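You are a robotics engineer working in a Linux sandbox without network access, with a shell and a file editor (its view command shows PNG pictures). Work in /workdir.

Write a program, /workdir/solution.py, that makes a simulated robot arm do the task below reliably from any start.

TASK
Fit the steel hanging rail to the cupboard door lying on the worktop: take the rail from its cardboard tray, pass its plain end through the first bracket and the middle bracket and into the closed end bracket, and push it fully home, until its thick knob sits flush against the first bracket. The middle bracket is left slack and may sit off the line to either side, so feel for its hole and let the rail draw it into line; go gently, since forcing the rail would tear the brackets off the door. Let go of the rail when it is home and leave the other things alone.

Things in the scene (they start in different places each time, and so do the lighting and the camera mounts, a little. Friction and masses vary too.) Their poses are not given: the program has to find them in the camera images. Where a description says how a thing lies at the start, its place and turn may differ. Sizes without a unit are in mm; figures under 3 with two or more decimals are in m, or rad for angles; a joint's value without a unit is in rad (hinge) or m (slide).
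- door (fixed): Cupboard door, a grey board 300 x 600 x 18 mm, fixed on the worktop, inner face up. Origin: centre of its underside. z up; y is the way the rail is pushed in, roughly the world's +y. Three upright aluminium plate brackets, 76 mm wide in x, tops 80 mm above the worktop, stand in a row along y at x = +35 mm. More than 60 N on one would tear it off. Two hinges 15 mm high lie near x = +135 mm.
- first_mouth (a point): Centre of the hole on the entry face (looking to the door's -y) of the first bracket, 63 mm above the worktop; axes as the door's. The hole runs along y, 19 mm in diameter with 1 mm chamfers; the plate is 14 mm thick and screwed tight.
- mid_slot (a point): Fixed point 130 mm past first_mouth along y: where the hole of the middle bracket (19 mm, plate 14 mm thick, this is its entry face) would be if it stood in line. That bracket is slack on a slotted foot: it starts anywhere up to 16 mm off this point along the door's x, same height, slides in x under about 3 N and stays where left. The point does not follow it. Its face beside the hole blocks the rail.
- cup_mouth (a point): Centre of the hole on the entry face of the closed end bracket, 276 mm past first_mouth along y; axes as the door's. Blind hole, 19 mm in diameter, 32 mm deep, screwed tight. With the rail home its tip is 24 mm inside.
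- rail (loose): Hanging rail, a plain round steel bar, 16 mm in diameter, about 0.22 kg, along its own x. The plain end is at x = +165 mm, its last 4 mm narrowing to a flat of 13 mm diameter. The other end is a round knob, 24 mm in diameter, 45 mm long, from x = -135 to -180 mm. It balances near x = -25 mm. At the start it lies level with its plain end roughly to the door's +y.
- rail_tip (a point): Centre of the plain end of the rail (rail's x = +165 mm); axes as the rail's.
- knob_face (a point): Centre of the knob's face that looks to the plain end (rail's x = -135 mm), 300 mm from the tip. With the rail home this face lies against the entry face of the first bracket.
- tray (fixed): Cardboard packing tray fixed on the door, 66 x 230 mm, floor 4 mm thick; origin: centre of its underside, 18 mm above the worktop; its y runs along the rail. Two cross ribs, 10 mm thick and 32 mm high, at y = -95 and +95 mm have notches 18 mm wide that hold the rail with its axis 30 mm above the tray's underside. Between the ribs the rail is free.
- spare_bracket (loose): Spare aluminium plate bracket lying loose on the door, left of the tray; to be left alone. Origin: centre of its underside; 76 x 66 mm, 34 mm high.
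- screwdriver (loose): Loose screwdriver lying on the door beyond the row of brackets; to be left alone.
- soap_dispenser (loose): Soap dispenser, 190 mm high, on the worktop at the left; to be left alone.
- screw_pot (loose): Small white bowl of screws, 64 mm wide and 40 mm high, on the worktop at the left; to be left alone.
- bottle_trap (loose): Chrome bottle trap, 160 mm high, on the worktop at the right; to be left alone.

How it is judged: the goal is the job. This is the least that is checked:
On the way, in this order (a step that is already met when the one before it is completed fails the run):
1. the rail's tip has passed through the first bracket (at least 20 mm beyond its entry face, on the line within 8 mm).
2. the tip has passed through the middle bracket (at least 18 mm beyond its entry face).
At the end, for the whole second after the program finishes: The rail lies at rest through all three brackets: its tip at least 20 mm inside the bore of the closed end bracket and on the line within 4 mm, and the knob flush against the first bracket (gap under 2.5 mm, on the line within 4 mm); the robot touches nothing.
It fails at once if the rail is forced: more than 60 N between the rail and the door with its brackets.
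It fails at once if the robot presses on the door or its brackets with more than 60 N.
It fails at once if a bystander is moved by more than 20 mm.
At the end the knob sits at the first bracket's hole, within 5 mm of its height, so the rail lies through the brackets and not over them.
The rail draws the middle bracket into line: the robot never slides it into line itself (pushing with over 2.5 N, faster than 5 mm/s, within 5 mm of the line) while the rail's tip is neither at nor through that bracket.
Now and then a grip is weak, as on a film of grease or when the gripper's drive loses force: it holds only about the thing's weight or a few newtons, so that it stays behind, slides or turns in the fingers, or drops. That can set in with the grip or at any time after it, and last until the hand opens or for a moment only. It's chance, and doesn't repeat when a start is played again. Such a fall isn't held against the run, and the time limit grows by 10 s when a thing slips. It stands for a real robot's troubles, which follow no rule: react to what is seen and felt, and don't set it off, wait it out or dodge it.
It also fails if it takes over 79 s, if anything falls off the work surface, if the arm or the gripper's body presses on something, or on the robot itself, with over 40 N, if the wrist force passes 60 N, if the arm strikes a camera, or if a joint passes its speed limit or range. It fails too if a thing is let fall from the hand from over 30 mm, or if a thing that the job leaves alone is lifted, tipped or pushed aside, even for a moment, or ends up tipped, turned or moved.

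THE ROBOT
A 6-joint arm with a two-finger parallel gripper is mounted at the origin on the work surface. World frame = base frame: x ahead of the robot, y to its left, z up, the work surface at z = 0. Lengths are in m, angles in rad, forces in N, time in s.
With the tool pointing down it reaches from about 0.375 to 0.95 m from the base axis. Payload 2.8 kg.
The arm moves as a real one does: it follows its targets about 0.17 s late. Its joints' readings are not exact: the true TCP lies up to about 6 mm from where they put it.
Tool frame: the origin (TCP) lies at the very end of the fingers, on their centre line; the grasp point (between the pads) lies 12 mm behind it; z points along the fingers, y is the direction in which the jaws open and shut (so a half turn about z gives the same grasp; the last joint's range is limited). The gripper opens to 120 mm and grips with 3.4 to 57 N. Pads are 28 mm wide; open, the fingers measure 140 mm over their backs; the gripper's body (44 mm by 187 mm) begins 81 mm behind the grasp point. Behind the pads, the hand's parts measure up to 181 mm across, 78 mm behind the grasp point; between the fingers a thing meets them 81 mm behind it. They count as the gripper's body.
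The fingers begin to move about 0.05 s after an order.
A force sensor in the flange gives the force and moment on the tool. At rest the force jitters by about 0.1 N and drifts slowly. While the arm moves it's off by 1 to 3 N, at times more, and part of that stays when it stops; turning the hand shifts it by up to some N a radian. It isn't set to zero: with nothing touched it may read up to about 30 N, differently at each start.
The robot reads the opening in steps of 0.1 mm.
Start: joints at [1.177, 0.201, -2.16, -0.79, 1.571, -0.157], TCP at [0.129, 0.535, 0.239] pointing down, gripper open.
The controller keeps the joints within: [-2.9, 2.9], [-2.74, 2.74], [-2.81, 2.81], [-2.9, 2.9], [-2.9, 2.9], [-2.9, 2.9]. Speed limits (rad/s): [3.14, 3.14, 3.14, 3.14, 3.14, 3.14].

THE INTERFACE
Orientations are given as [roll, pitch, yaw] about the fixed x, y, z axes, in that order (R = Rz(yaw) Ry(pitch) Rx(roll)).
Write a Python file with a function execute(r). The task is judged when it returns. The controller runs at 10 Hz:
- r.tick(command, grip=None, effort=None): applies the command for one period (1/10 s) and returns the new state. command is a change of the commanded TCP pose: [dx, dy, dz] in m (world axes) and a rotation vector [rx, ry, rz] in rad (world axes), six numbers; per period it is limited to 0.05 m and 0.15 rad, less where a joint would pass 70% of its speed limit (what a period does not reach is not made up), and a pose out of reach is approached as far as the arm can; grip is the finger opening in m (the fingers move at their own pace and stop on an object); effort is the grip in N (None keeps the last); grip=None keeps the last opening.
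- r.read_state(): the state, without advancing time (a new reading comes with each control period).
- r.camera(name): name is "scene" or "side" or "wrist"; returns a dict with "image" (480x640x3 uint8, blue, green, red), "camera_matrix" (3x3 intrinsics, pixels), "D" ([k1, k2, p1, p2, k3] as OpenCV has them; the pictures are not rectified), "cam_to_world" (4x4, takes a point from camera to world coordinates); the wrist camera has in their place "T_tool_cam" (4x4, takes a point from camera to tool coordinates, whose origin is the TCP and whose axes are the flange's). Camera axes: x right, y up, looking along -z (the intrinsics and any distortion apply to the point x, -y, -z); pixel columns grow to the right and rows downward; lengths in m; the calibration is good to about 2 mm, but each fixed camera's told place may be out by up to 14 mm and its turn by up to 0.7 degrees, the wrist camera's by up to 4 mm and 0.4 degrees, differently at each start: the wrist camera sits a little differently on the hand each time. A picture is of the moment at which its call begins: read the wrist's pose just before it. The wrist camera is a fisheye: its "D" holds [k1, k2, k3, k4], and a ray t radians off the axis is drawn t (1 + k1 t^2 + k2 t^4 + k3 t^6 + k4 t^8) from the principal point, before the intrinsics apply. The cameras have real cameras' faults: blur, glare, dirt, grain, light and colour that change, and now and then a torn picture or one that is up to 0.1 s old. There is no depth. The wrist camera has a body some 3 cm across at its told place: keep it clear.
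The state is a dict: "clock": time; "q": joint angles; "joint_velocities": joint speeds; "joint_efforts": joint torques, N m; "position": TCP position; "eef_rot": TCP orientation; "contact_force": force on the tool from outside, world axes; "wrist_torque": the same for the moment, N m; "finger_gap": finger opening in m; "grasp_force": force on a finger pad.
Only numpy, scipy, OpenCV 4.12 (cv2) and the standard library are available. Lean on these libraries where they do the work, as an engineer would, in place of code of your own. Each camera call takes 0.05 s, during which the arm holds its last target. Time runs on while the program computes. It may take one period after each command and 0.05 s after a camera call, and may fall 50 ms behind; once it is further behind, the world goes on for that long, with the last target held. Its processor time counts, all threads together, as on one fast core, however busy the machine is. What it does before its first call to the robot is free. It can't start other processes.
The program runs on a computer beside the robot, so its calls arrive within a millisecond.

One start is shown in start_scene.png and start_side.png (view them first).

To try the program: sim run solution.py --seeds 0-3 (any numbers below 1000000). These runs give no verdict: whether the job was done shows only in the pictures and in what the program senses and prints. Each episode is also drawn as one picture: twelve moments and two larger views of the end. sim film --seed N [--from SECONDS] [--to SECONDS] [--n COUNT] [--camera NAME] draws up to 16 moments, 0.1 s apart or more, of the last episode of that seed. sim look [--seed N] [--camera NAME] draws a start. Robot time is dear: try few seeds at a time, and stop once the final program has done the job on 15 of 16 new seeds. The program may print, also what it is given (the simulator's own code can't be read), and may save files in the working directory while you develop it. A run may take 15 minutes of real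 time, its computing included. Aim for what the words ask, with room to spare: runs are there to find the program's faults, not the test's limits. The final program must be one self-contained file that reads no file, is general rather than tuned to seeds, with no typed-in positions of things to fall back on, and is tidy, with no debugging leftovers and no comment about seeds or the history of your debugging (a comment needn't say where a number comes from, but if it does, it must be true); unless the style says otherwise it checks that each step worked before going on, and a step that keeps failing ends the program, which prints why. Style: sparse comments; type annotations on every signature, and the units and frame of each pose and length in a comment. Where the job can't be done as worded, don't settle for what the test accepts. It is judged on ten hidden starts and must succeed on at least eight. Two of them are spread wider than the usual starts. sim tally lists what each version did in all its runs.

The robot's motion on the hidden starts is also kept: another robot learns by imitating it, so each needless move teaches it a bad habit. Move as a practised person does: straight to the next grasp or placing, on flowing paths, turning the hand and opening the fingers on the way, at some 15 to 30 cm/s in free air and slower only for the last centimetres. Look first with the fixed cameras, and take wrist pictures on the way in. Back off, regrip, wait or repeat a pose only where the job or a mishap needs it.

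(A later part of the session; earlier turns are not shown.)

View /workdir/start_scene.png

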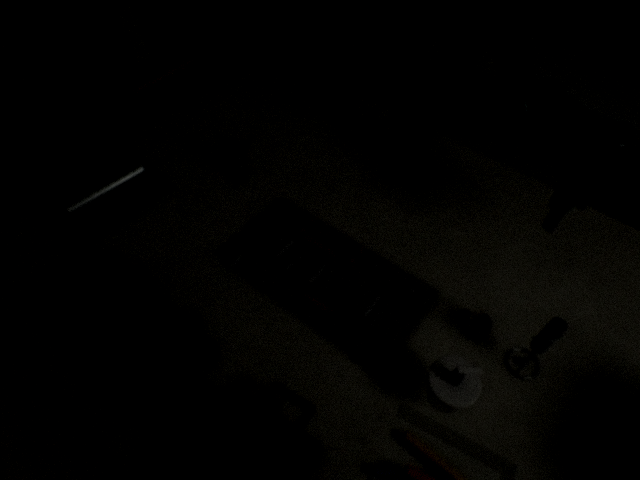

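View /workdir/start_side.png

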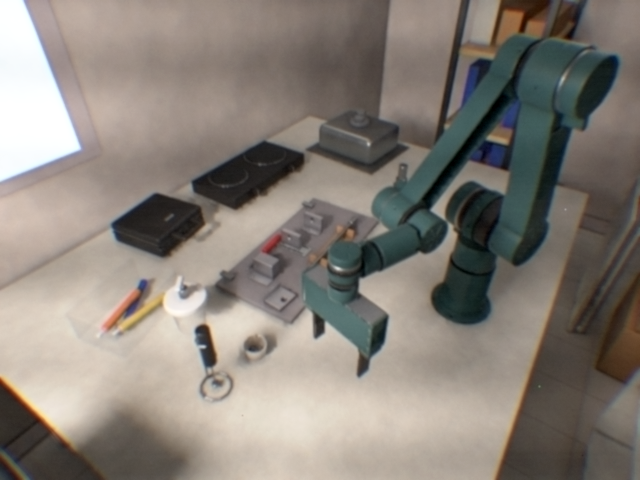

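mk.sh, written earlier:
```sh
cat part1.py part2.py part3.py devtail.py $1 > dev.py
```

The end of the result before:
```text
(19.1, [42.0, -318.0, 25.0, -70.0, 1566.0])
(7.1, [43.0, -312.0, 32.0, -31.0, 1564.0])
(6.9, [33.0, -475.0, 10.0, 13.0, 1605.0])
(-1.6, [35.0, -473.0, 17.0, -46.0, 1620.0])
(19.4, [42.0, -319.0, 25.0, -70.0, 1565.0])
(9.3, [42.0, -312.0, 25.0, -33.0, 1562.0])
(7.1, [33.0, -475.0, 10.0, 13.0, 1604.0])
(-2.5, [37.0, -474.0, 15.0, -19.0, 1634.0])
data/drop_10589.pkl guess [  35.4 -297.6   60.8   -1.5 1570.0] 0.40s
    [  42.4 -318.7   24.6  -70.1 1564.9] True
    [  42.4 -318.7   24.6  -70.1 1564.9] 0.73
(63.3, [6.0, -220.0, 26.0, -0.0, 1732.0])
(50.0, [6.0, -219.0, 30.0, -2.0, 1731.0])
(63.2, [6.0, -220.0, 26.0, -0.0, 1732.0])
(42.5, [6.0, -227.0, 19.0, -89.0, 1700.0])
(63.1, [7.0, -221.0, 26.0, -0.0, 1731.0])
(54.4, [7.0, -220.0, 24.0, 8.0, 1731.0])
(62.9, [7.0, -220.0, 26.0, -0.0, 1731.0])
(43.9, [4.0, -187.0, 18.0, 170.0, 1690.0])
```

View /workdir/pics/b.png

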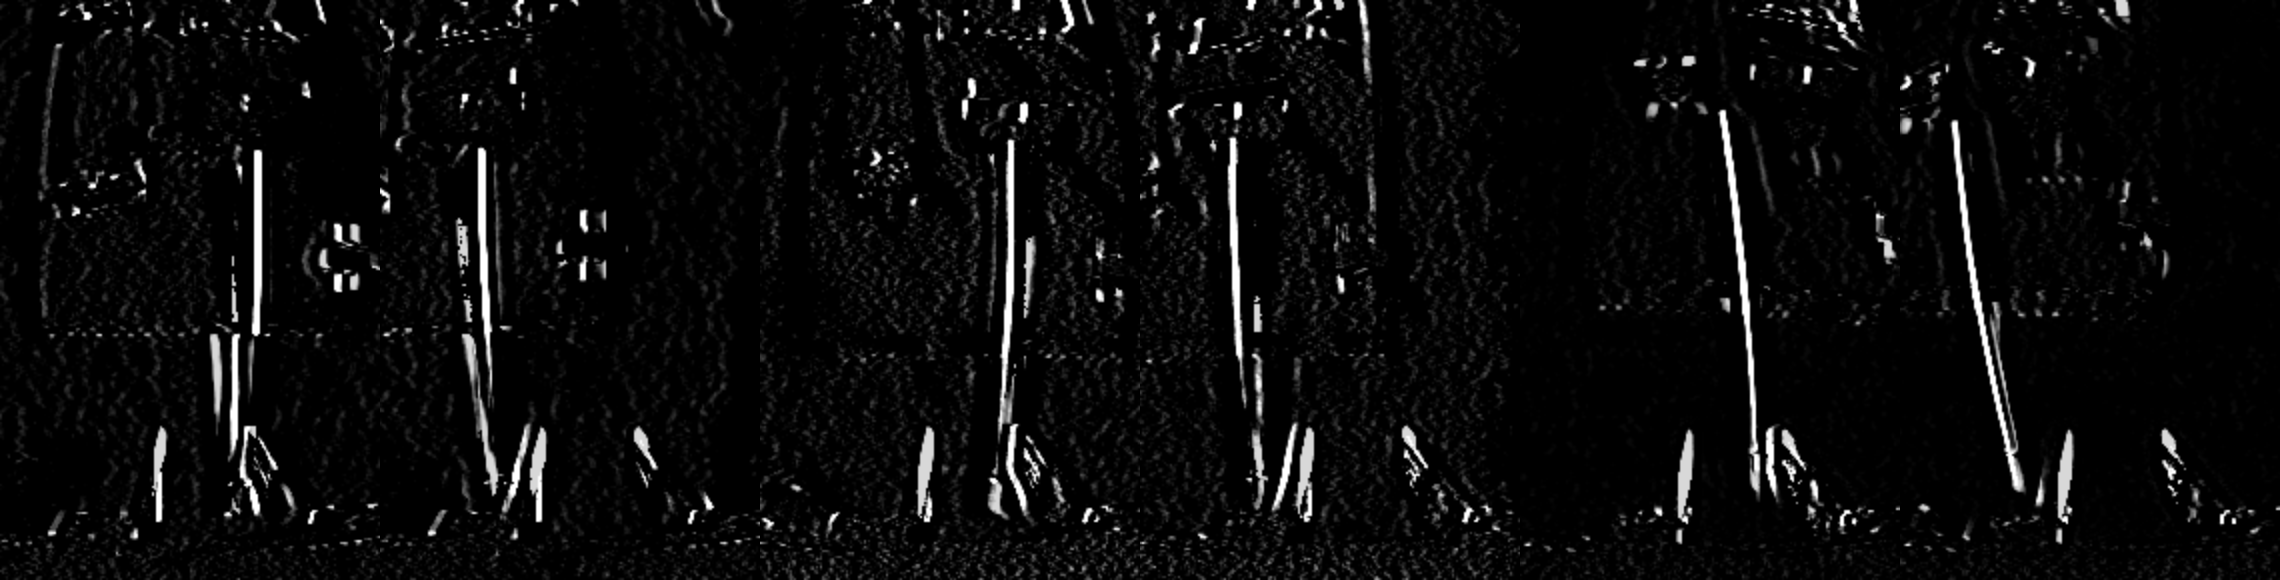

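```bash
cd /workdir; cat > f3.py <<'E'
FAULTS.update({'10526':('carry',7,.021,3),'10589':('carry',19,.021,3),'10712':('carry',0,.0175,7),'10628':('carry',12,.021,3)})
E
sh mk.sh f3.py; sim run dev.py --seeds 0,1,3,5 | grep -v -e drawn -e rough -e printed | cut -c1-170
```

```text
seed 0: ran (35.17 s, 0.57 s of it while the program computed)
  peaks (forces smoothed over 0.04 s; joint_speed as a share of its limit): {'wrist_N': 9.55, 'joint_speed': 0.28}
    rail InTray [-0.0841  0.004   0.048   0.      1.6231] 0.29374534881352266 0.9991713535082664 
    held [ 0.0266  0.0001  0.0151 -0.0014  0.0035] 0.015336
    Taking the rail again: the fingers have lost it
    rail Loose [-0.0877 -0.0712  0.0448  0.1132  1.8473] 0.21149432492218795 0.9451319707568372 [(57.0, [-88.0, -71.0, 45.0, 113.0, 1847.0]), (44.9, [-88.0, -70.0, 49.0, 
    held [ 0.0654  0.0001  0.0156 -0.0003 -0.0002] 0.015336
    rail Resting [ 0.0351 -0.1259  0.0615 -0.02    1.5866] 0.16404864645423614 0.0 
    held [ 0.162   0.0003  0.0187 -0.0208 -0.0002] 0.023004
    Taking the rail again: it has shifted in the fingers
    rail Resting [ 0.033  -0.0077  0.0617 -0.      1.5886] 0.28231074427839525 0.0 
    held [ 0.1867  0.0006  0.015  -0.001  -0.0003] 0.022294
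    seat None [-0.9386 -6.9502  1.4242 -1.3335  0.1848  0.2258]
    home? 0.302
    rail Resting [ 0.035   0.012   0.0617 -0.      1.5708] 0.302 0.9999999269526055 
    held [ 0.189  -0.0002  0.0154  0.0005 -0.0002] 0.021726000000000002
    seat None [-0.9278 -7.8141 -0.0318 -1.5073  0.1444  0.0638]
    home? 0.272
    rail Resting [ 0.035  -0.018   0.0617 -0.      1.5708] 0.272 0.9868589797109928 
    held [ 0.1911 -0.0001  0.0155 -0.     -0.0001] 0.020448
    Taking the rail again: the fingers have lost it
    rail Resting [ 0.0337 -0.008   0.0617 -0.      1.5827] 0.2819806537235939 0.0 
    held [ 0.1888 -0.      0.015   0.001  -0.0009] 0.021584000000000002
    seat 0.301950872497452 [-2.3544 -8.8054 -0.6615 -1.6872  0.3861  0.2127]
    home? 0.278
    rail Resting [ 0.035  -0.012   0.0617 -0.      1.5708] 0.278 0.9851144289878344 
    held [0.1863 0.0014 0.0139 0.0008 0.0009] 0.022294
    seat 0.30212278049135766 [-1.6345 -8.1083  2.2774 -1.597   0.2235  0.0392]
    home? 0.302
    log 10526 clock 33.8667
seed 1: ran (25.74 s, 0.54 s of it while the program computed)
  peaks (forces smoothed over 0.04 s; joint_speed as a share of its limit): {'wrist_N': 10.07, 'joint_speed': 0.29}
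    rail InTray [-0.0902 -0.0921  0.048  -0.      1.6516] 0.1973669868214425 0.9316806654060068 
    held [ 0.0267 -0.0001  0.0165 -0.0044  0.0056] 0.015336
    Taking the rail again: the fingers have lost it
    rail Loose [ 0.0446 -0.327   0.0241 -0.0671  1.5844] -0.03738476795246376 0.68163952791624 [(15.1, [45.0, -327.0, 24.0, -67.0, 1584.0]), (4.6, [45.0, -322.0, 29.0, -5
    held [ 0.0254 -0.0001  0.0155 -0.0001  0.0006] 0.015336
    rail Resting [ 0.0354 -0.1263  0.0615 -0.02    1.6142] 0.16354222029807694 0.0 
    held [ 0.1628  0.0003  0.0195 -0.0181 -0.0006] 0.023146
    seat 0.3010520402863671 [-2.5108 -8.7536 -1.627  -1.6799  0.4791  0.0994]
    home? 0.301
    log 10589 clock 24.4417
seed 3: ran (23.66 s, 0.06 s of it while the program computed)
  peaks (forces smoothed over 0.04 s; joint_speed as a share of its limit): {'wrist_N': 9.08, 'joint_speed': 0.27}
    rail InTray [-0.0846 -0.0257  0.048  -0.      1.5381] 0.2642337715730002 0.9996259134573697 
    held [ 0.0257  0.      0.0168 -0.0021  0.0014] 0.015336
    Taking the rail again: the fingers have lost it
    tray check [1. 1. 1. 1. 1.] 0.002
    rail Resting [-0.0848 -0.027   0.048  -0.      1.5386] 0.26292786858597783 0.9985585374098561 
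    held [ 0.0254 -0.0001  0.0155 -0.0005  0.    ] 0.015336
    rail Resting [ 0.0358 -0.1266  0.0615 -0.02    1.6595] 0.16276277007920678 0.0 
    held [ 0.1621 -0.      0.019  -0.0196 -0.0004] 0.023004
    seat 0.3013209346319268 [ 1.4847 -9.1071 -3.28   -1.5789 -0.1873  0.126 ]
    home? 0.303
    log 10712 clock 22.3583
seed 5: ran (34.69 s, 0.54 s of it while the program computed)
  peaks (forces smoothed over 0.04 s; joint_speed as a share of its limit): {'wrist_N': 16.95, 'joint_speed': 0.36}
    rail InTray [-0.0984 -0.0322  0.048  -0.      1.6369] 0.25746300635023617 0.9912171112616294 
    held [ 0.0259  0.0003  0.0161 -0.0014 -0.0008] 0.015336
    Taking the rail again: the fingers have lost it
    rail Loose [-0.0457 -0.2211  0.0427 -0.1708  1.724 ] 0.06454584751785125 0.9823836617613445 [(65.4, [-46.0, -221.0, 43.0, -171.0, 1723.0]), (53.9, [-46.0, -221.0, 45.
    held [ 0.0246 -0.0002  0.0154 -0.0013  0.0001] 0.015336
    blocked -0.004897655580986315 [ -1.7933 -12.1056   2.3012  -2.4153   0.3131   0.1227]
    blocked -0.004507192681019179 [-0.6178 -8.8427  1.9836 -1.7084  0.1394  0.0737]
    blocked 0.12667852932810472 [ -1.7842 -12.6647   3.2717  -2.0221   0.3712   0.1847]
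    blocked 0.12711168740723577 [-3.3371 -7.8521  5.5173 -1.0689  0.5994  0.2428]
    blocked 0.12691487724514755 [ -3.4435 -14.1177  -1.6852  -2.6525   0.6106   0.2609]
    rail Resting [ 0.0347 -0.1273  0.0615 -0.02    1.5333] 0.1625492724393468 0.0 
    held [ 0.1643  0.      0.0187 -0.0206 -0.0006] 0.023004
    seat 0.3012313373312885 [ 1.6944 -9.8383 -2.3561 -1.8121 -0.2676 -0.0464]
    home? 0.301
    log 10628 clock 33.3917
4 run
```

```bash
cd /workdir; ls; cat mk.sh; cat part1.py
```

```bash
cd /workdir; cat part2.py part3.py; cat devtail.py f3.py show.py ov.py
```

```text
cal.py
coarse.py
data
dev.py
devtail.py
dv.py
f1.py
f2.py
f3.py
gl.py
lag.py
mk.sh
ortho.py
ov.py
part1.py
part2.py
part3.py
pics
probe0.py
probe1.py
raw.py
replay.py
show.py
start_scene.png
start_side.png
survey_tail.py
t1.py
tipc.py
v0.py
v1.py
v2.py
v3.py
v4.py
vis0.py
cat part1.py part2.py part3.py devtail.py $1 > dev.py
"""Thread a hanging rail through three brackets on a cupboard door.

Units: m, rad, s, N; px where said. A pose is a 4x4 matrix. Frames:
  world  the robot's base frame, as its joint readings have it
  door   origin at the centre of the door's underside, y along the row of brackets, z up
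  hand   origin at the TCP, x towards the wrist camera, y across the jaws, z up the fingers
  rail   origin on its axis, x towards the plain end
A "place" is a rail pose written as [x, y, z, pitch, yaw].
"""
from collections.abc import Callable, Iterator
from dataclasses import dataclass, replace
from typing import Any

import cv2
import numpy as np
from scipy.interpolate import BSpline
from scipy.ndimage import gaussian_filter1d, maximum_filter, maximum_filter1d
from scipy.spatial.transform import Rotation

Array = np.ndarray

# Door frame, m.
DOOR_HALF = np.array([0.150, 0.300])
DOOR_TOP = 0.018
LINE_X, LINE_Z = 0.035, 0.063
MOUTH_Y = -0.125
PLATE_HALF, PLATE_TOP, PLATE, CUP = 0.038, 0.080, 0.014, 0.040
TRAY_FLOOR, TRAY_AXIS, RIB_TOP = 0.022, 0.048, 0.050
# Depths along the door's y from the first bracket's entry face, m.
MID_DEPTH, CUP_DEPTH, HOME_DEPTH = 0.130, 0.276, 0.300
JAM_SLOPE = 0.2  # at which the rail jams in one hole
# Rail frame, m.
TIP, BALANCE, KNOB_FACE, KNOB_END = 0.165, -0.025, -0.135, -0.180
SHAFT_RADIUS, KNOB_RADIUS, FLAT_RADIUS = 0.008, 0.012, 0.0065

FLIP = np.diag([1.0, -1.0, -1.0, 1.0])  # hand frame <-> tool frame


class Failure(Exception):
    """The job cannot go on."""


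class Slip(Exception):
    """The rail is not held as it was gripped."""


# ---------------------------------------------------------------- geometry

def pose(position: Any = (0, 0, 0), turn: Any = (0, 0, 0)) -> Array:
    """Pose from a position (m) and a rotation vector (rad), both in the parent frame."""
    out = np.eye(4)
    out[:3, :3] = cv2.Rodrigues(np.array(turn, float))[0]
    out[:3, 3] = position
    return out


def apply(frame: Array, points: Any) -> Array:
    """Points (m) from a pose's own frame into its parent frame."""
    return np.asarray(points) @ frame[:3, :3].T + frame[:3, 3]


def inverse(frame: Array) -> Array:
    return np.linalg.inv(frame)


def rail_pose(place: Array) -> Array:
    return pose(place[:3], (0, 0, place[4])) @ pose(turn=(0, place[3], 0))


def place_of(rail: Array) -> Array:
    axis = rail[:3, 0]
    return np.r_[rail[:3, 3], -np.arcsin(axis[2]), np.arctan2(axis[1], axis[0])]


def along(distance: float) -> Array:
    """A shift (m) along a rail's own axis."""
    return pose((distance, 0, 0))


def grid(*axes: Any) -> Array:
    return np.stack(np.meshgrid(*axes, indexing="ij"), -1).reshape(-1, len(axes))


def span(half: float, step: float) -> Array:
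    return np.arange(-round(half / step), round(half / step) + 1) * step


def chain(points: Array) -> Array:
    """Segments (n, 2, 3) that join consecutive points."""
    return np.stack([points[:-1], points[1:]], 1)


def line(start: Any, end: Any, pieces: int) -> Array:
    return chain(np.linspace(start, end, pieces + 1))


def shaded(points: Array, eye: Array, boxes: Array) -> Array:
    """Which points the boxes (n, [low, high], 3) hide from the eye; all in one frame, m."""
    ray = (eye - points + 1e-9)[:, None]
    low = (boxes[None, :, 0] + 4e-4 - points[:, None]) / ray
    high = (boxes[None, :, 1] - 4e-4 - points[:, None]) / ray
    enter, leave = np.minimum(low, high).max(2), np.maximum(low, high).min(2)
    return ((enter < leave) & (leave > 0) & (enter < 1)).any(1)


# ---------------------------------------------------------------- edge models

def bracket_box(depth: float, thickness: float, slide: float = 0.0) -> Array:
    """Corners of a bracket's plate in the door frame, m; slide is along the door's x."""
    return np.array([[LINE_X + slide - PLATE_HALF, MOUTH_Y + depth, DOOR_TOP],
                     [LINE_X + slide + PLATE_HALF, MOUTH_Y + depth + thickness, PLATE_TOP]])


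def bracket_edges(depth: float, thickness: float) -> Array:
    """Edges of a bracket that stands in line; door frame, m."""
    (x0, y0, z0), (x1, y1, z1) = bracket_box(depth, thickness)
    edges = [line((x0, y, z), (x1, y, z), 5) for y, z in ((y0, z1), (y1, z1))]
    edges += [line((x, y0, z1), (x, y1, z1), round(thickness / PLATE)) for x in (x0, x1)]
    edges += [line((x, y, z0 + 0.008), (x, y, z1), 3) for x in (x0, x1) for y in (y0, y1)]
    if depth != MID_DEPTH:
        edges.append(line((x0, y0, z0), (x1, y0, z0), 5))
    angle = np.linspace(0, 2 * np.pi, 11)
    rim = 0.0102 * np.stack([np.sin(angle), 0 * angle, np.cos(angle)], 1)
    return np.concatenate(edges + [chain(rim + (LINE_X, y0, LINE_Z))])


def board_edges() -> Array:
    """Outline of the door's upper face; door frame, m."""
    x, y = DOOR_HALF
    return np.concatenate([line((s * x, -y, DOOR_TOP), (s * x, y, DOOR_TOP), 20) for s in (-1, 1)]
                          + [line((-x, s * y, DOOR_TOP), (x, s * y, DOOR_TOP), 10) for s in (-1, 1)])


BOARD_EDGES = board_edges()
DOOR_EDGES = np.concatenate([BOARD_EDGES, bracket_edges(0, PLATE), bracket_edges(CUP_DEPTH, CUP)])
MID_EDGES = bracket_edges(MID_DEPTH, PLATE)
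SHAFT_STATIONS = np.linspace(KNOB_FACE + 0.008, TIP - 0.004, 25)  # rail's x, m
KNOB_STATIONS = np.linspace(KNOB_END + 0.002, KNOB_FACE - 0.002, 4)  # rail's x, m


def facing(rail: Array, eye: Array) -> tuple[Array, Array]:
    """Unit vectors square to the rail, towards the eye and across its view; rail frame."""
    up = apply(inverse(rail), eye) * (0, 1, 1)
    up /= np.linalg.norm(up)
    return up, np.array([0, -up[2], up[1]])


def rail_edges(rail: Array, eye: Array) -> Array:
    """Sides of the shaft, then of the knob, seen from the eye; in the frame both are given in, m."""
    up, across = facing(rail, eye)
    distance = apply(inverse(rail), eye) @ up
    edges = []
    for stations, radius in ((SHAFT_STATIONS, SHAFT_RADIUS), (KNOB_STATIONS, KNOB_RADIUS)):
        rise = radius / distance
        for side in (-1, 1):
            offset = radius * (rise * up + side * np.sqrt(1 - rise ** 2) * across)
            edges.append(chain(stations[:, None] * (1, 0, 0) + offset))
    return apply(rail, np.concatenate(edges))


def tray_edges() -> Array:
    """Outline of the tray's floor and the ends of its ribs; frame of a rail centred in it, m."""
    floor, rib = TRAY_FLOOR - TRAY_AXIS, RIB_TOP - TRAY_AXIS
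    edges = []
    for side in (-1, 1):
        edges += [line((-0.07, side * 0.033, floor), (0.07, side * 0.033, floor), 6)]
        for end in (-1, 1):
            edges += [line((end * 0.090, side * 0.033, rib), (end * 0.100, side * 0.033, rib), 1),
                      line((end * 0.115, side * 0.015, floor), (end * 0.115, side * 0.031, floor), 1),
                      line((end * 0.100, side * 0.013, rib), (end * 0.100, side * 0.031, rib), 1)]
    return np.concatenate(edges)


def finger_edges(gap: float) -> Array:
    """Outline of the open fingers as the wrist camera sees it; hand frame, m."""
    edges = []
    for side in (-1, 1):
        pad, back = side * (gap / 2 + 0.0004), side * (gap / 2 + 0.0082)
        edges += [line((-0.0125, pad, 0.004), (-0.0125, pad, 0.040), 4),
                  line((-0.010, pad, 0.0008), (0.008, pad, 0.0008), 3),
                  line((0.0125, back, 0.004), (0.0135, back + side * 0.002, 0.060), 5)]
    return np.concatenate(edges)


def gripper_boxes(gap: float) -> Array:
    """The body, the fingers and their carriers; hand frame, m."""
    boxes = [[[-0.3, -0.11, 0.092], [0.021, 0.11, 0.3]]]
    for low, high in ((gap / 2 - 0.002, gap / 2 + 0.013), (-gap / 2 - 0.013, 0.002 - gap / 2)):
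        boxes.append([[-0.017, low, -0.002], [0.017, high, 0.1]])
    boxes += [[[-0.02, low, 0.078], [0.02, low + 0.035, 0.1]] for low in (gap / 2, -gap / 2 - 0.035)]
    return np.array(boxes)


# ---------------------------------------------------------------- pictures

@dataclass
class Shot:
    """A picture and where it was taken; poses in the world frame until Door.update moves them to the door's."""

    image: Array
    matrix: Array  # intrinsics, px
    distortion: Array
    camera: Array  # pose
    hand: Array | None = None  # pose; None for a fixed camera
    gap: float = 0.0  # finger opening, m
    velocity: Array | None = None  # of the hand, world frame, m/s

    @property
    def eye(self) -> Array:
        return self.camera[:3, 3]

    def project(self, points: Array) -> Array:
        """Points (the shot's frame, m) to px."""
        local = (points - self.eye) @ self.camera[:3, :3] * (1, -1, -1)
        off_axis = np.hypot(local[..., 0], local[..., 1]) + 1e-12
        if self.hand is None:
            t = off_axis / np.maximum(local[..., 2], 1e-3)
        else:
            t = np.arctan2(off_axis, local[..., 2])
        scale = t * (1 + t * t * (self.distortion[0] + t * t * self.distortion[1])) / off_axis
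        return local[..., :2] * scale[..., None] * self.matrix.diagonal()[:2] + self.matrix[:2, 2]

    def sample(self, pixels: Array) -> Array:
        return cv2.remap(self.image, pixels.astype(np.float32), None, cv2.INTER_LINEAR,
                         borderMode=cv2.BORDER_REPLICATE)

    def moved(self, frame: Array) -> "Shot":
        """The same wrist picture with its poses in another frame, given as a pose in the present one."""
        return replace(self, camera=inverse(frame) @ self.camera, hand=inverse(frame) @ self.hand)

    def tinted(self) -> "Shot":
        """The same picture as redness against blueness, in which cardboard stands out."""
        blue, _, red = cv2.split(self.image + 6)
        return replace(self, image=100 + 100 * np.log(red / blue))

    def gleams(self, distance: float) -> "Shot":
        """The same picture as likeness (0 to 1) to an upright rail at a distance (m): a highlight or a dark bar."""
        grey = cv2.GaussianBlur(cv2.cvtColor(self.image, cv2.COLOR_BGR2GRAY), (3, 3), 0.6)

        def beside(width: float) -> tuple[Array, Array]:
            shift = max(2, round(width / distance * self.matrix[0, 0]))
            return np.roll(grey, shift, 1), np.roll(grey, -shift, 1)

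        near, rim = np.maximum(*beside(0.0045)), np.maximum(*beside(0.007))
        highlight = np.clip((grey - np.minimum(near, rim)) / (3 + 0.09 * grey), 0, 1)
        ground = np.minimum(*beside(0.016)) + 1
        bar = np.clip(5 * (1 - np.maximum(grey, near) / ground) - 0.4, 0, 0.85)
        on_worktop = ground > 0.65 * np.percentile(grey[:300:4, ::4], 75)  # on the door, a dark bar is a shadow
        return replace(self, image=np.maximum(highlight, bar * on_worktop))

    def shows(self, points: Array, boxes: Array) -> Array:
        """Which points a wrist picture shows past the gripper and some boxes; the shot's frame, m."""
        pixels, to_hand = self.project(points), inverse(self.hand)
        inside = ((pixels > 6) & (pixels < np.array(self.image.shape[1::-1]) - 7)).all(1)
        behind_hand = shaded(apply(to_hand, points), apply(to_hand, self.eye), gripper_boxes(self.gap))
        return inside & ~behind_hand & ~shaded(points, self.eye, boxes)

    def shows_edges(self, edges: Array, boxes: Array) -> Array:
        length = np.linalg.norm(np.diff(self.project(edges), axis=1)[:, 0], axis=1)  # px
        return self.shows(edges.mean(1), boxes) & (length > 1)

    def plan_view(self, frame: Array, half: Any, step: float) -> Array:
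        """The picture laid on the xy plane of a frame (a pose), within +-half (m) of its origin."""
        x, y = np.meshgrid(span(half[0], step), span(half[1], step))
        return self.sample(self.project(apply(frame, np.stack([x, y, 0 * x], -1))))


Model = Callable[[Array], Array]  # parameters -> segments in a shot's frame, m


class Contrast:
    """Edge strength across each segment of a model, up to reach (px) to either side."""

    def __init__(self, shot: Shot, model: Model, params: Array, reach: int) -> None:
        pixels = shot.project(model(params))
        run = pixels[:, 1] - pixels[:, 0]
        normal = run[:, ::-1] * (-1, 1) / (np.linalg.norm(run, axis=1, keepdims=True) + 1e-9)
        self.offsets = span(reach, 0.5)
        feet = pixels[:, :1] + np.linspace(0.15, 0.85, 5)[:, None] * run[:, None]
        spots = feet[:, :, None] + span(reach + 0.5, 0.5)[:, None] * normal[:, None, None]
        colour = shot.sample(spots.reshape(5 * len(pixels), -1, 2))
        colour = colour.reshape(*spots.shape[:3], -1).mean(1)
        self.slope = np.sqrt(((colour[:, 2:] - colour[:, :-2]) ** 2).mean(2)) + 1e-6
        ratio = (self.slope / (2 + 0.03 * colour[:, 1:-1].mean(2))) ** 2
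        self.strength = ratio / (1 + ratio) * np.sqrt(self.slope / maximum_filter1d(self.slope, 13, axis=1))
        moved = shot.project(np.array([model(params + 1e-5 * unit) for unit in np.eye(len(params))]))
        self.jacobian = ((moved - pixels).mean(2) * normal).sum(2).T / 1e-5  # px per unit of a parameter

    def scores(self, changes: Array, slack: int = 0) -> Array:
        """Mean edge strength for each change of the parameters, forgiving slack (px)."""
        strength = np.pad(maximum_filter1d(self.strength, 4 * slack + 1, axis=1), ((0, 0), (1, 1)))
        column = np.clip((changes @ self.jacobian.T - self.offsets[0]) * 2 + 1, 0, strength.shape[1] - 1.001)
        index, rows = column.astype(int), np.arange(len(strength))
        part = column - index
        return ((1 - part) * strength[rows, index] + part * strength[rows, index + 1]).mean(1)

    def peaks(self) -> tuple[Array, Array]:
        """Offsets (px) of the edges found, and their strengths (0 where there is none)."""
        before, at, after = self.slope[:, :-2], self.slope[:, 1:-1], self.slope[:, 2:]
        found = (at > before) & (at >= after)
        fine = 0.25 * (before - after) / np.minimum(before - 2 * at + after, -1e-6)
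        return self.offsets[1:-1] + found * fine, found * self.strength[:, 1:-1]


@dataclass
class Fit:
    params: Array
    covariance: Array
    match: Array  # per segment, from 0 (no edge there) to 1


def search(shot: Shot, model: Model, params: Array, changes: Array, reach: int, slack: int = 0) -> Array:
    return params + changes[Contrast(shot, model, params, reach).scores(changes, slack).argmax()]


def candidates(shot: Shot, model: Model, changes: Array) -> list[Array]:
    """The three best of widely spread parameters, at least 15 mm apart in their first two."""
    scores, found = Contrast(shot, model, 0 * changes[0], 26).scores(changes, 1), []
    for _ in range(3):
        found.append(changes[scores.argmax()])
        scores[np.linalg.norm(changes[:, :2] - found[-1][:2], axis=1) < 0.015] = 0
    return found


def spread(*sigmas: float) -> Array:
< truncated lines 361-468 >
...acket_box(0, PLATE), bracket_box(MID_DEPTH, PLATE, self.slide),
                         bracket_box(CUP_DEPTH, CUP)])

    def update(self, shot: Shot) -> Shot | None:
        """Fit the door to a wrist picture; that picture in the door frame, or None if it does not match."""
        shown = shot.moved(self.pose).shows_edges(DOOR_EDGES, self.boxes)
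        on_bracket = np.flatnonzero(shown) >= len(BOARD_EDGES)
        if on_bracket.sum() < 15:
            return None
        edges = DOOR_EDGES[shown]

        def placed(p: Array) -> Array:  # p: shift (m) and turn (rad) in the door frame, the picture's age (s)
            return pose(p[6] * shot.velocity) @ self.pose @ pose(p[:3], p[3:6])

        def model(p: Array) -> Array:
            return apply(placed(p), edges)

        travel = 0.0 if self.last_eye is None else np.linalg.norm(shot.eye - self.last_eye)
        drift = spread(1, 1, 1, 1.5, 1.5, 2) * (0.003 ** 2 * travel + 0.0003 ** 2)
        covariance = np.pad(self.covariance + drift, (0, 1))
        covariance[6, 6] = 0.035 ** 2
        origin = np.zeros(7)
        if self.looks:
            starts = [search(shot, model, origin, grid(*[[0]] * 6, np.linspace(0, 0.1, 11)), 14, 1)]
        else:
            starts = candidates(shot, model, grid(span(0.048, 0.006), span(0.048, 0.006), [0], [0], [0],
                                                  span(0.09, 0.018), [0]))
        if np.trace(self.covariance[:2, :2]) > 0.0015 ** 2:
            changes = grid(span(0.014, 0.002), span(0.018, 0.002), [0], [0], [0], span(0.024, 0.008), [0])
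            starts = [search(shot, model, start, changes, 12) for start in starts]
        fit = max((refine([(shot, model)], start, origin, covariance) for start in starts),
                  key=lambda f: f.match.mean())
        self.quality = fit.match[on_bracket].mean(), fit.match[~on_bracket].mean(), fit.params[6]
        if fit.match[on_bracket].mean() < 0.5:
            if self.looks < 3:
                self.looks, self.covariance = 0, self.ROUGH
            return None
        local = shot.moved(placed(fit.params))
        self.pose = placed(np.r_[fit.params[:6], 0])
        self.covariance, self.looks, self.last_eye = fit.covariance[:6, :6], self.looks + 1, shot.eye
        self.update_slide(local)
        return local

    def update_slide(self, shot: Shot) -> None:
        edges = MID_EDGES[shot.shows_edges(MID_EDGES + (self.slide, 0, 0), self.boxes)]
        edges = edges[np.abs(edges[:, 1, 0] - edges[:, 0, 0]) < 0.005]
        if len(edges) >= 4:
            contrast = Contrast(shot, lambda p: edges + (p[0], 0, 0), np.zeros(1), 22)
            self.votes = 0.7 * self.votes + len(edges) * contrast.scores(self.SLIDES[:, None])
            self.slide = float(self.SLIDES[gaussian_filter1d(self.votes, 3).argmax()])


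SHIFTS = span(0.12, 0.001)  # of a rail along its own axis, m
BORE_GLEAM = np.array([[-0.002, -0.012, 0], [0.002, 0.003, 0.002]])  # widens a bracket's box; door frame, m


def lengthwise(shot: Shot, rail: Array, boxes: Array) -> tuple[Array, Array]:
    """For each of SHIFTS of a rail pose (the shot's frame): the evidence for it, and the share of it that gleams."""
    x = np.arange(KNOB_END + SHIFTS[0] - 0.004, TIP + SHIFTS[-1] + 0.0045, 0.001)
    axis = x[:, None] * (1, 0, 0)
    up, across = facing(rail, shot.eye)
    eye = apply(inverse(rail), shot.eye)
    boxes = boxes + BORE_GLEAM

    def at(values: Array, station: float) -> Array:
        return np.interp(station + SHIFTS, x, values)

    shown = shot.shows(apply(rail, axis + 0.007 * up), boxes)
    spots = apply(rail, axis[:, None] + 0.007 * up + span(0.006, 0.001)[:, None] * across)
    gleam = shot.gleams(1.1 * eye @ up).sample(shot.project(spots)).max(1)
    lit, seen = (at(np.cumsum(v), TIP - 0.002) - at(np.cumsum(v), KNOB_END) for v in (gleam * shown, shown))
    evidence = 0.15 * (lit - 0.6 * seen)
    for station, radius, near in ((KNOB_END, KNOB_RADIUS, x < eye[0]), (KNOB_FACE, KNOB_RADIUS, x == x),
                                  (TIP, FLAT_RADIUS, x > eye[0])):
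        rim = axis + np.where(near, 0.95, -0.95)[:, None] * radius * up
        colour = shot.sample(shot.project(apply(rail, rim[:, None] + span(0.5, 0.25)[:, None] * radius * across)))
        slope = np.sqrt((np.gradient(colour, axis=0) ** 2).mean(2)).mean(1)
        ratio = slope / (2 + 0.03 * colour.mean((1, 2)))
        strength = ratio / (1 + ratio) * slope / (maximum_filter1d(slope, 9) + 1e-6)
        evidence += at(np.where(shot.shows(apply(rail, rim), boxes), 1.5 * strength, 0.4), station)
    return evidence, lit / np.maximum(seen, 30)


def shift_seen(shot: Shot, rail: Array, boxes: Array) -> float:
    """How far (m) along its axis a picture clearly shows the rail from a pose (the shot's frame); else 0."""
    marks = apply(rail, [(TIP - 0.006, 0, 0.007), (TIP + 0.008, 0, 0.007), (KNOB_END, 0, KNOB_RADIUS)])
    shown = shot.shows(marks, boxes + BORE_GLEAM)
    if not (shown[:2].all() or shown[2]):
        return 0.0
    evidence, _ = lengthwise(shot, rail, boxes)
    clear = evidence.max() > evidence[np.abs(SHIFTS) < 0.0045].max() + 0.7
    return float(SHIFTS[evidence.argmax()]) if clear else 0.0


def centred(shot: Shot, held: Array, covariance: Array, boxes: Array) -> tuple[Array, Array]:
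    """A held rail's pose (hand frame) refined in y (m) and yaw (rad), and the covariance of those two."""
    shown = shot.shows_edges(rail_edges(shot.hand @ held, shot.eye), boxes)

    def nudged(p: Array) -> Array:
        return pose((0, p[0], 0), (0, 0, p[1])) @ held

    fit = refine([(shot, lambda p: rail_edges(shot.hand @ nudged(p), shot.eye)[shown])], np.zeros(2), np.zeros(2),
                 covariance, (2,))
    return nudged(fit.params), fit.covariance


class Resting:
    """A rail at rest on a known line; how far along that line is taken from pictures (door frame)."""

    def __init__(self, base: Array, reach: float) -> None:
        self.base = base  # pose, door frame
        self.votes = -0.3 * np.abs(SHIFTS / reach) - 1e3 * (np.abs(SHIFTS) > reach)  # reach in m
        self.gleam = np.zeros(len(SHIFTS))
        self.looks = 0

    @property
    def best(self) -> int:
        return int(gaussian_filter1d(np.maximum(self.votes, self.votes.max() - 50), 1).argmax())

    @property
    def rail(self) -> Array:
        """Pose, door frame."""
        return self.base @ along(SHIFTS[self.best])

    @property
    def confirmed(self) -> bool:
        return self.looks > 0 and self.gleam[self.best] / self.looks > 0.45

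    def update(self, shot: Shot, door: Door) -> None:
        evidence, gleam = lengthwise(shot, self.base, door.boxes)
        self.votes += evidence
        self.gleam += gleam
        self.looks += 1


def moves(place: Array, lengthways: Any, sideways: Any, yaws: Any) -> Array:
    """Changes of a place: along and across the rail (m) and in yaw (rad), in all combinations."""
    steps, rail = grid(lengthways, sideways, yaws), rail_pose(place)
    return np.c_[steps[:, :2] @ rail[:3, :2].T, np.zeros(len(steps)), steps[:, 2]]


class InTray(Resting):
    """The rail in its tray; base is the pose of a rail centred there."""

    EDGES = tray_edges()
    OVER_FLOOR = np.flatnonzero(np.tile(np.abs(SHAFT_STATIONS[:-1] + 0.006) < 0.085, 2))

    def __init__(self, rough: Array) -> None:
        super().__init__(rough, 0.03)
        self.covariance = spread(0.01, 0.01, 1e-5, 1e-5, 0.05)  # of the place

    def outline(self, place: Array, eye: Array) -> Array:
        rail = rail_pose(place)
        return np.concatenate([apply(rail, self.EDGES), rail_edges(rail, eye)[self.OVER_FLOOR]])

    def update(self, shot: Shot, door: Door) -> None:
        tracking = self.looks >= 2
        start, score = (place_of(self.base), 1.0) if tracking else spot_tray(shot, np.eye(4))
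        shown = shot.shows_edges(self.outline(start, shot.eye), door.boxes)
        if score < 0.25 or shown.mean() < (0.4 if tracking else 0.75):
            return

        def model(place: Array) -> Array:
            return self.outline(place, shot.eye)[shown]

        views = [(shot.tinted(), model)]
        if tracking:
            views.append((shot, model))
        else:
            start = search(*views[0], start, moves(start, span(0.02, 0.002), span(0.01, 0.001), span(0.06, 0.01)), 14)
        fit = refine(views, start, start, self.covariance + spread(5e-4, 5e-4, 0, 0, 6e-3))
        if fit.match.mean() > 0.5:
            self.base = rail_pose(fit.params)
            if self.looks:
                self.covariance = fit.covariance
            super().update(shot, door)


def threaded(depth: float, slide: float = 0.0, pitch: float = 0.0) -> Array:
    """Rail pose (door frame) through the first hole: tip at depth (m), aimed at a middle bracket's slide (m)."""
    yaw = np.pi / 2 - np.arctan2(slide, MID_DEPTH - PLATE / 4)
    return rail_pose(np.array([LINE_X, MOUTH_Y + PLATE / 2, LINE_Z, pitch, yaw])) @ along(depth - PLATE / 2 - TIP)


def depth_of(rail: Array) -> float:
    """How far (m) the tip of a rail (door frame) is past the first bracket's entry face."""
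    return float(apply(rail, (TIP, 0, 0))[1] - MOUTH_Y)


def passes(rail: Array, depth: float, slide: float) -> bool:
    """Whether a rail (door frame) has its tip in or past the hole at a depth and slide, m."""
    crossing = apply(rail, (TIP + (depth + PLATE / 2 - depth_of(rail)) / rail[1, 0], 0, 0))
    return depth_of(rail) > depth + 0.002 and np.hypot(crossing[0] - LINE_X - slide, crossing[2] - LINE_Z) < 0.009


def surface(points: Array, door: Door, tray: Array) -> Array:
    """Height of the topmost fixed thing at each point; the tray's pose and the rest in the door frame, m."""
    lengthways, sideways = np.abs(apply(inverse(tray), points)).T[:2]
    over_tray = (lengthways < 0.115) & (sideways < 0.033)
    over_rib = over_tray & (np.abs(lengthways - 0.095) < 0.005)
    over_bracket = ((points[:, None, :2] > door.boxes[:, 0, :2]) & (points[:, None, :2] < door.boxes[:, 1, :2]))
    return np.select([over_bracket.all(2).any(1), over_rib & (sideways > 0.006), over_rib, over_tray,
                      (np.abs(points[:, :2]) < DOOR_HALF).all(1)],
                     [PLATE_TOP, RIB_TOP, TRAY_AXIS - SHAFT_RADIUS, TRAY_FLOOR, DOOR_TOP])


class Loose(Resting):
    """A rail lying anywhere near a guessed pose, found by its highlight in pictures from two sides."""

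    def __init__(self, shots: list[Shot], guess: Array, door: Door, tray: Array) -> None:
        self.shots, self.door, self.tray = shots, door, tray
        self.gleams = [shot.gleams(shot.eye[2] - 0.03) for shot in shots]
        options = []
        for first in (self.gleams[0], self.gleams[-1]):
            for ends in self.streaks(first, guess):
                free = self.slid(self.triangulated(ends, first.eye), 0.12)
                rail = free.rail
                for reach in (0.06, 0.03):
                    borne = self.slid(self.settled(self.aligned(self.settled(rail))), reach)
                    rail = borne.rail
                options += [(borne.votes.max(), self.settled(rail)), (free.votes.max() - 10, free.rail)]
        self.dbg = [(round(float(v), 1), (place_of(r) * 1e3).round().tolist()) for v, r in options]
        super().__init__(max(options, key=lambda option: option[0])[1], 0.012)
        for shot in shots:
            self.update(shot, door)

    @staticmethod
    def streaks(gleam: Shot, guess: Array) -> Iterator[Array]:
        """The strongest long streaks, each as two points on a plane just over the door; door frame, m."""
        step, yaws = 0.002, span(0.7, 0.014)
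        frame = pose((*guess[:2, 3], 0.03), (0, 0, place_of(guess)[4] - np.pi / 2))
        view = gleam.plan_view(frame, (0.24, 0.34), step)
        stack = np.array([cv2.blur(turned(view, yaw), (2, 151))[90:-90:4] for yaw in yaws])
        for _ in range(2):
            yaw, row, column = np.unravel_index(stack.argmax(), stack.shape)
            stack[max(yaw - 4, 0):yaw + 5, :, max(column - 4, 0):column + 5] = 0
            streak = frame @ cell_pose((yaw, 90 + 4 * row, column), (0, *view.shape), yaws, step)
            yield apply(streak, [(0, -0.15, 0), (0, 0.15, 0)])

    def brightest(self, lines: Array) -> Array:
        """The rail pose midway between the two ends (n, 2, 3) of the line that gleams most; door frame, m."""
        points = lines[:, :1] + np.linspace(0, 1, 30)[:, None] * (lines[:, 1:] - lines[:, :1])
        scores = sum(gleam.sample(gleam.project(points)).sum(1) for gleam in self.gleams)
        back, front = lines[scores >= 0.97 * scores.max()].mean(0)
        run = front - back
        return rail_pose(np.r_[(back + front) / 2, -np.arcsin(run[2] / np.linalg.norm(run)),
                               np.arctan2(run[1], run[0])])

    def triangulated(self, ends: Array, eye: Array) -> Array:
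        """The best rail pose on the eye's rays through two points; door frame, m."""
        heights = grid(*[np.arange(0.006, 0.105, 0.002)] * 2)
        return self.brightest(eye + (ends - eye) * ((heights - eye[2]) / (ends[:, 2] - eye[2]))[..., None])

    def aligned(self, rail: Array) -> Array:
        """A rail pose (door frame) moved sideways on to the highlight."""
        ends = np.array([(-0.14, 0, 0), (0.14, 0, 0)])
        return self.brightest(apply(rail, ends + grid(*[span(0.007, 0.001)] * 2)[..., None] * (0, 1, 0)))

    def slid(self, rail: Array, reach: float) -> Resting:
        """A rail (door frame) moved along its axis, by up to reach (m), as far as the brackets allow."""
        option = Resting(rail, reach)
        if not passes(rail @ along(0.2), 0, 0):
            tips = apply(rail, (TIP + SHIFTS)[:, None] * (1, 0, 0))[:, None]
            inside = ((tips > self.door.boxes[:, 0] + 0.003) & (tips < self.door.boxes[:, 1] - 0.003)).all(2).any(1)
            option.votes -= 100 * (np.cumsum(inside) > 0)
        for shot in self.shots:
            option.update(shot, self.door)
        return option

    def settled(self, rail: Array) -> Array:
        """A rail pose (door frame) with the height and pitch at which it would rest there."""
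        x = np.arange(KNOB_END, TIP, 0.002)
        radius = np.where(x < KNOB_FACE, KNOB_RADIUS, SHAFT_RADIUS)
        points, slopes = apply(rail, x[:, None] * (1, 0, 0)), span(0.3, 0.001)
        least = surface(points, self.door, self.tray) + radius  # height of the axis, m
        least[least > points[:, 2] + 0.012] = 0  # things it lies beside, not on
        if passes(rail, 0, 0):
            least[np.abs(points[:, 1] - MOUTH_Y).argmin()] = LINE_Z - 0.0015
            slopes = slopes[np.abs(slopes) <= (0.02 if passes(rail, MID_DEPTH, self.door.slide) else JAM_SLOPE)]
        heights = (least - slopes[:, None] * x).max(1)
        best = (heights + slopes * BALANCE + 0.008 * np.abs(slopes - rail[2, 0])).argmin()
        return rail_pose(np.r_[rail[:2, 3], heights[best], -np.arcsin(slopes[best]), place_of(rail)[4]])
```

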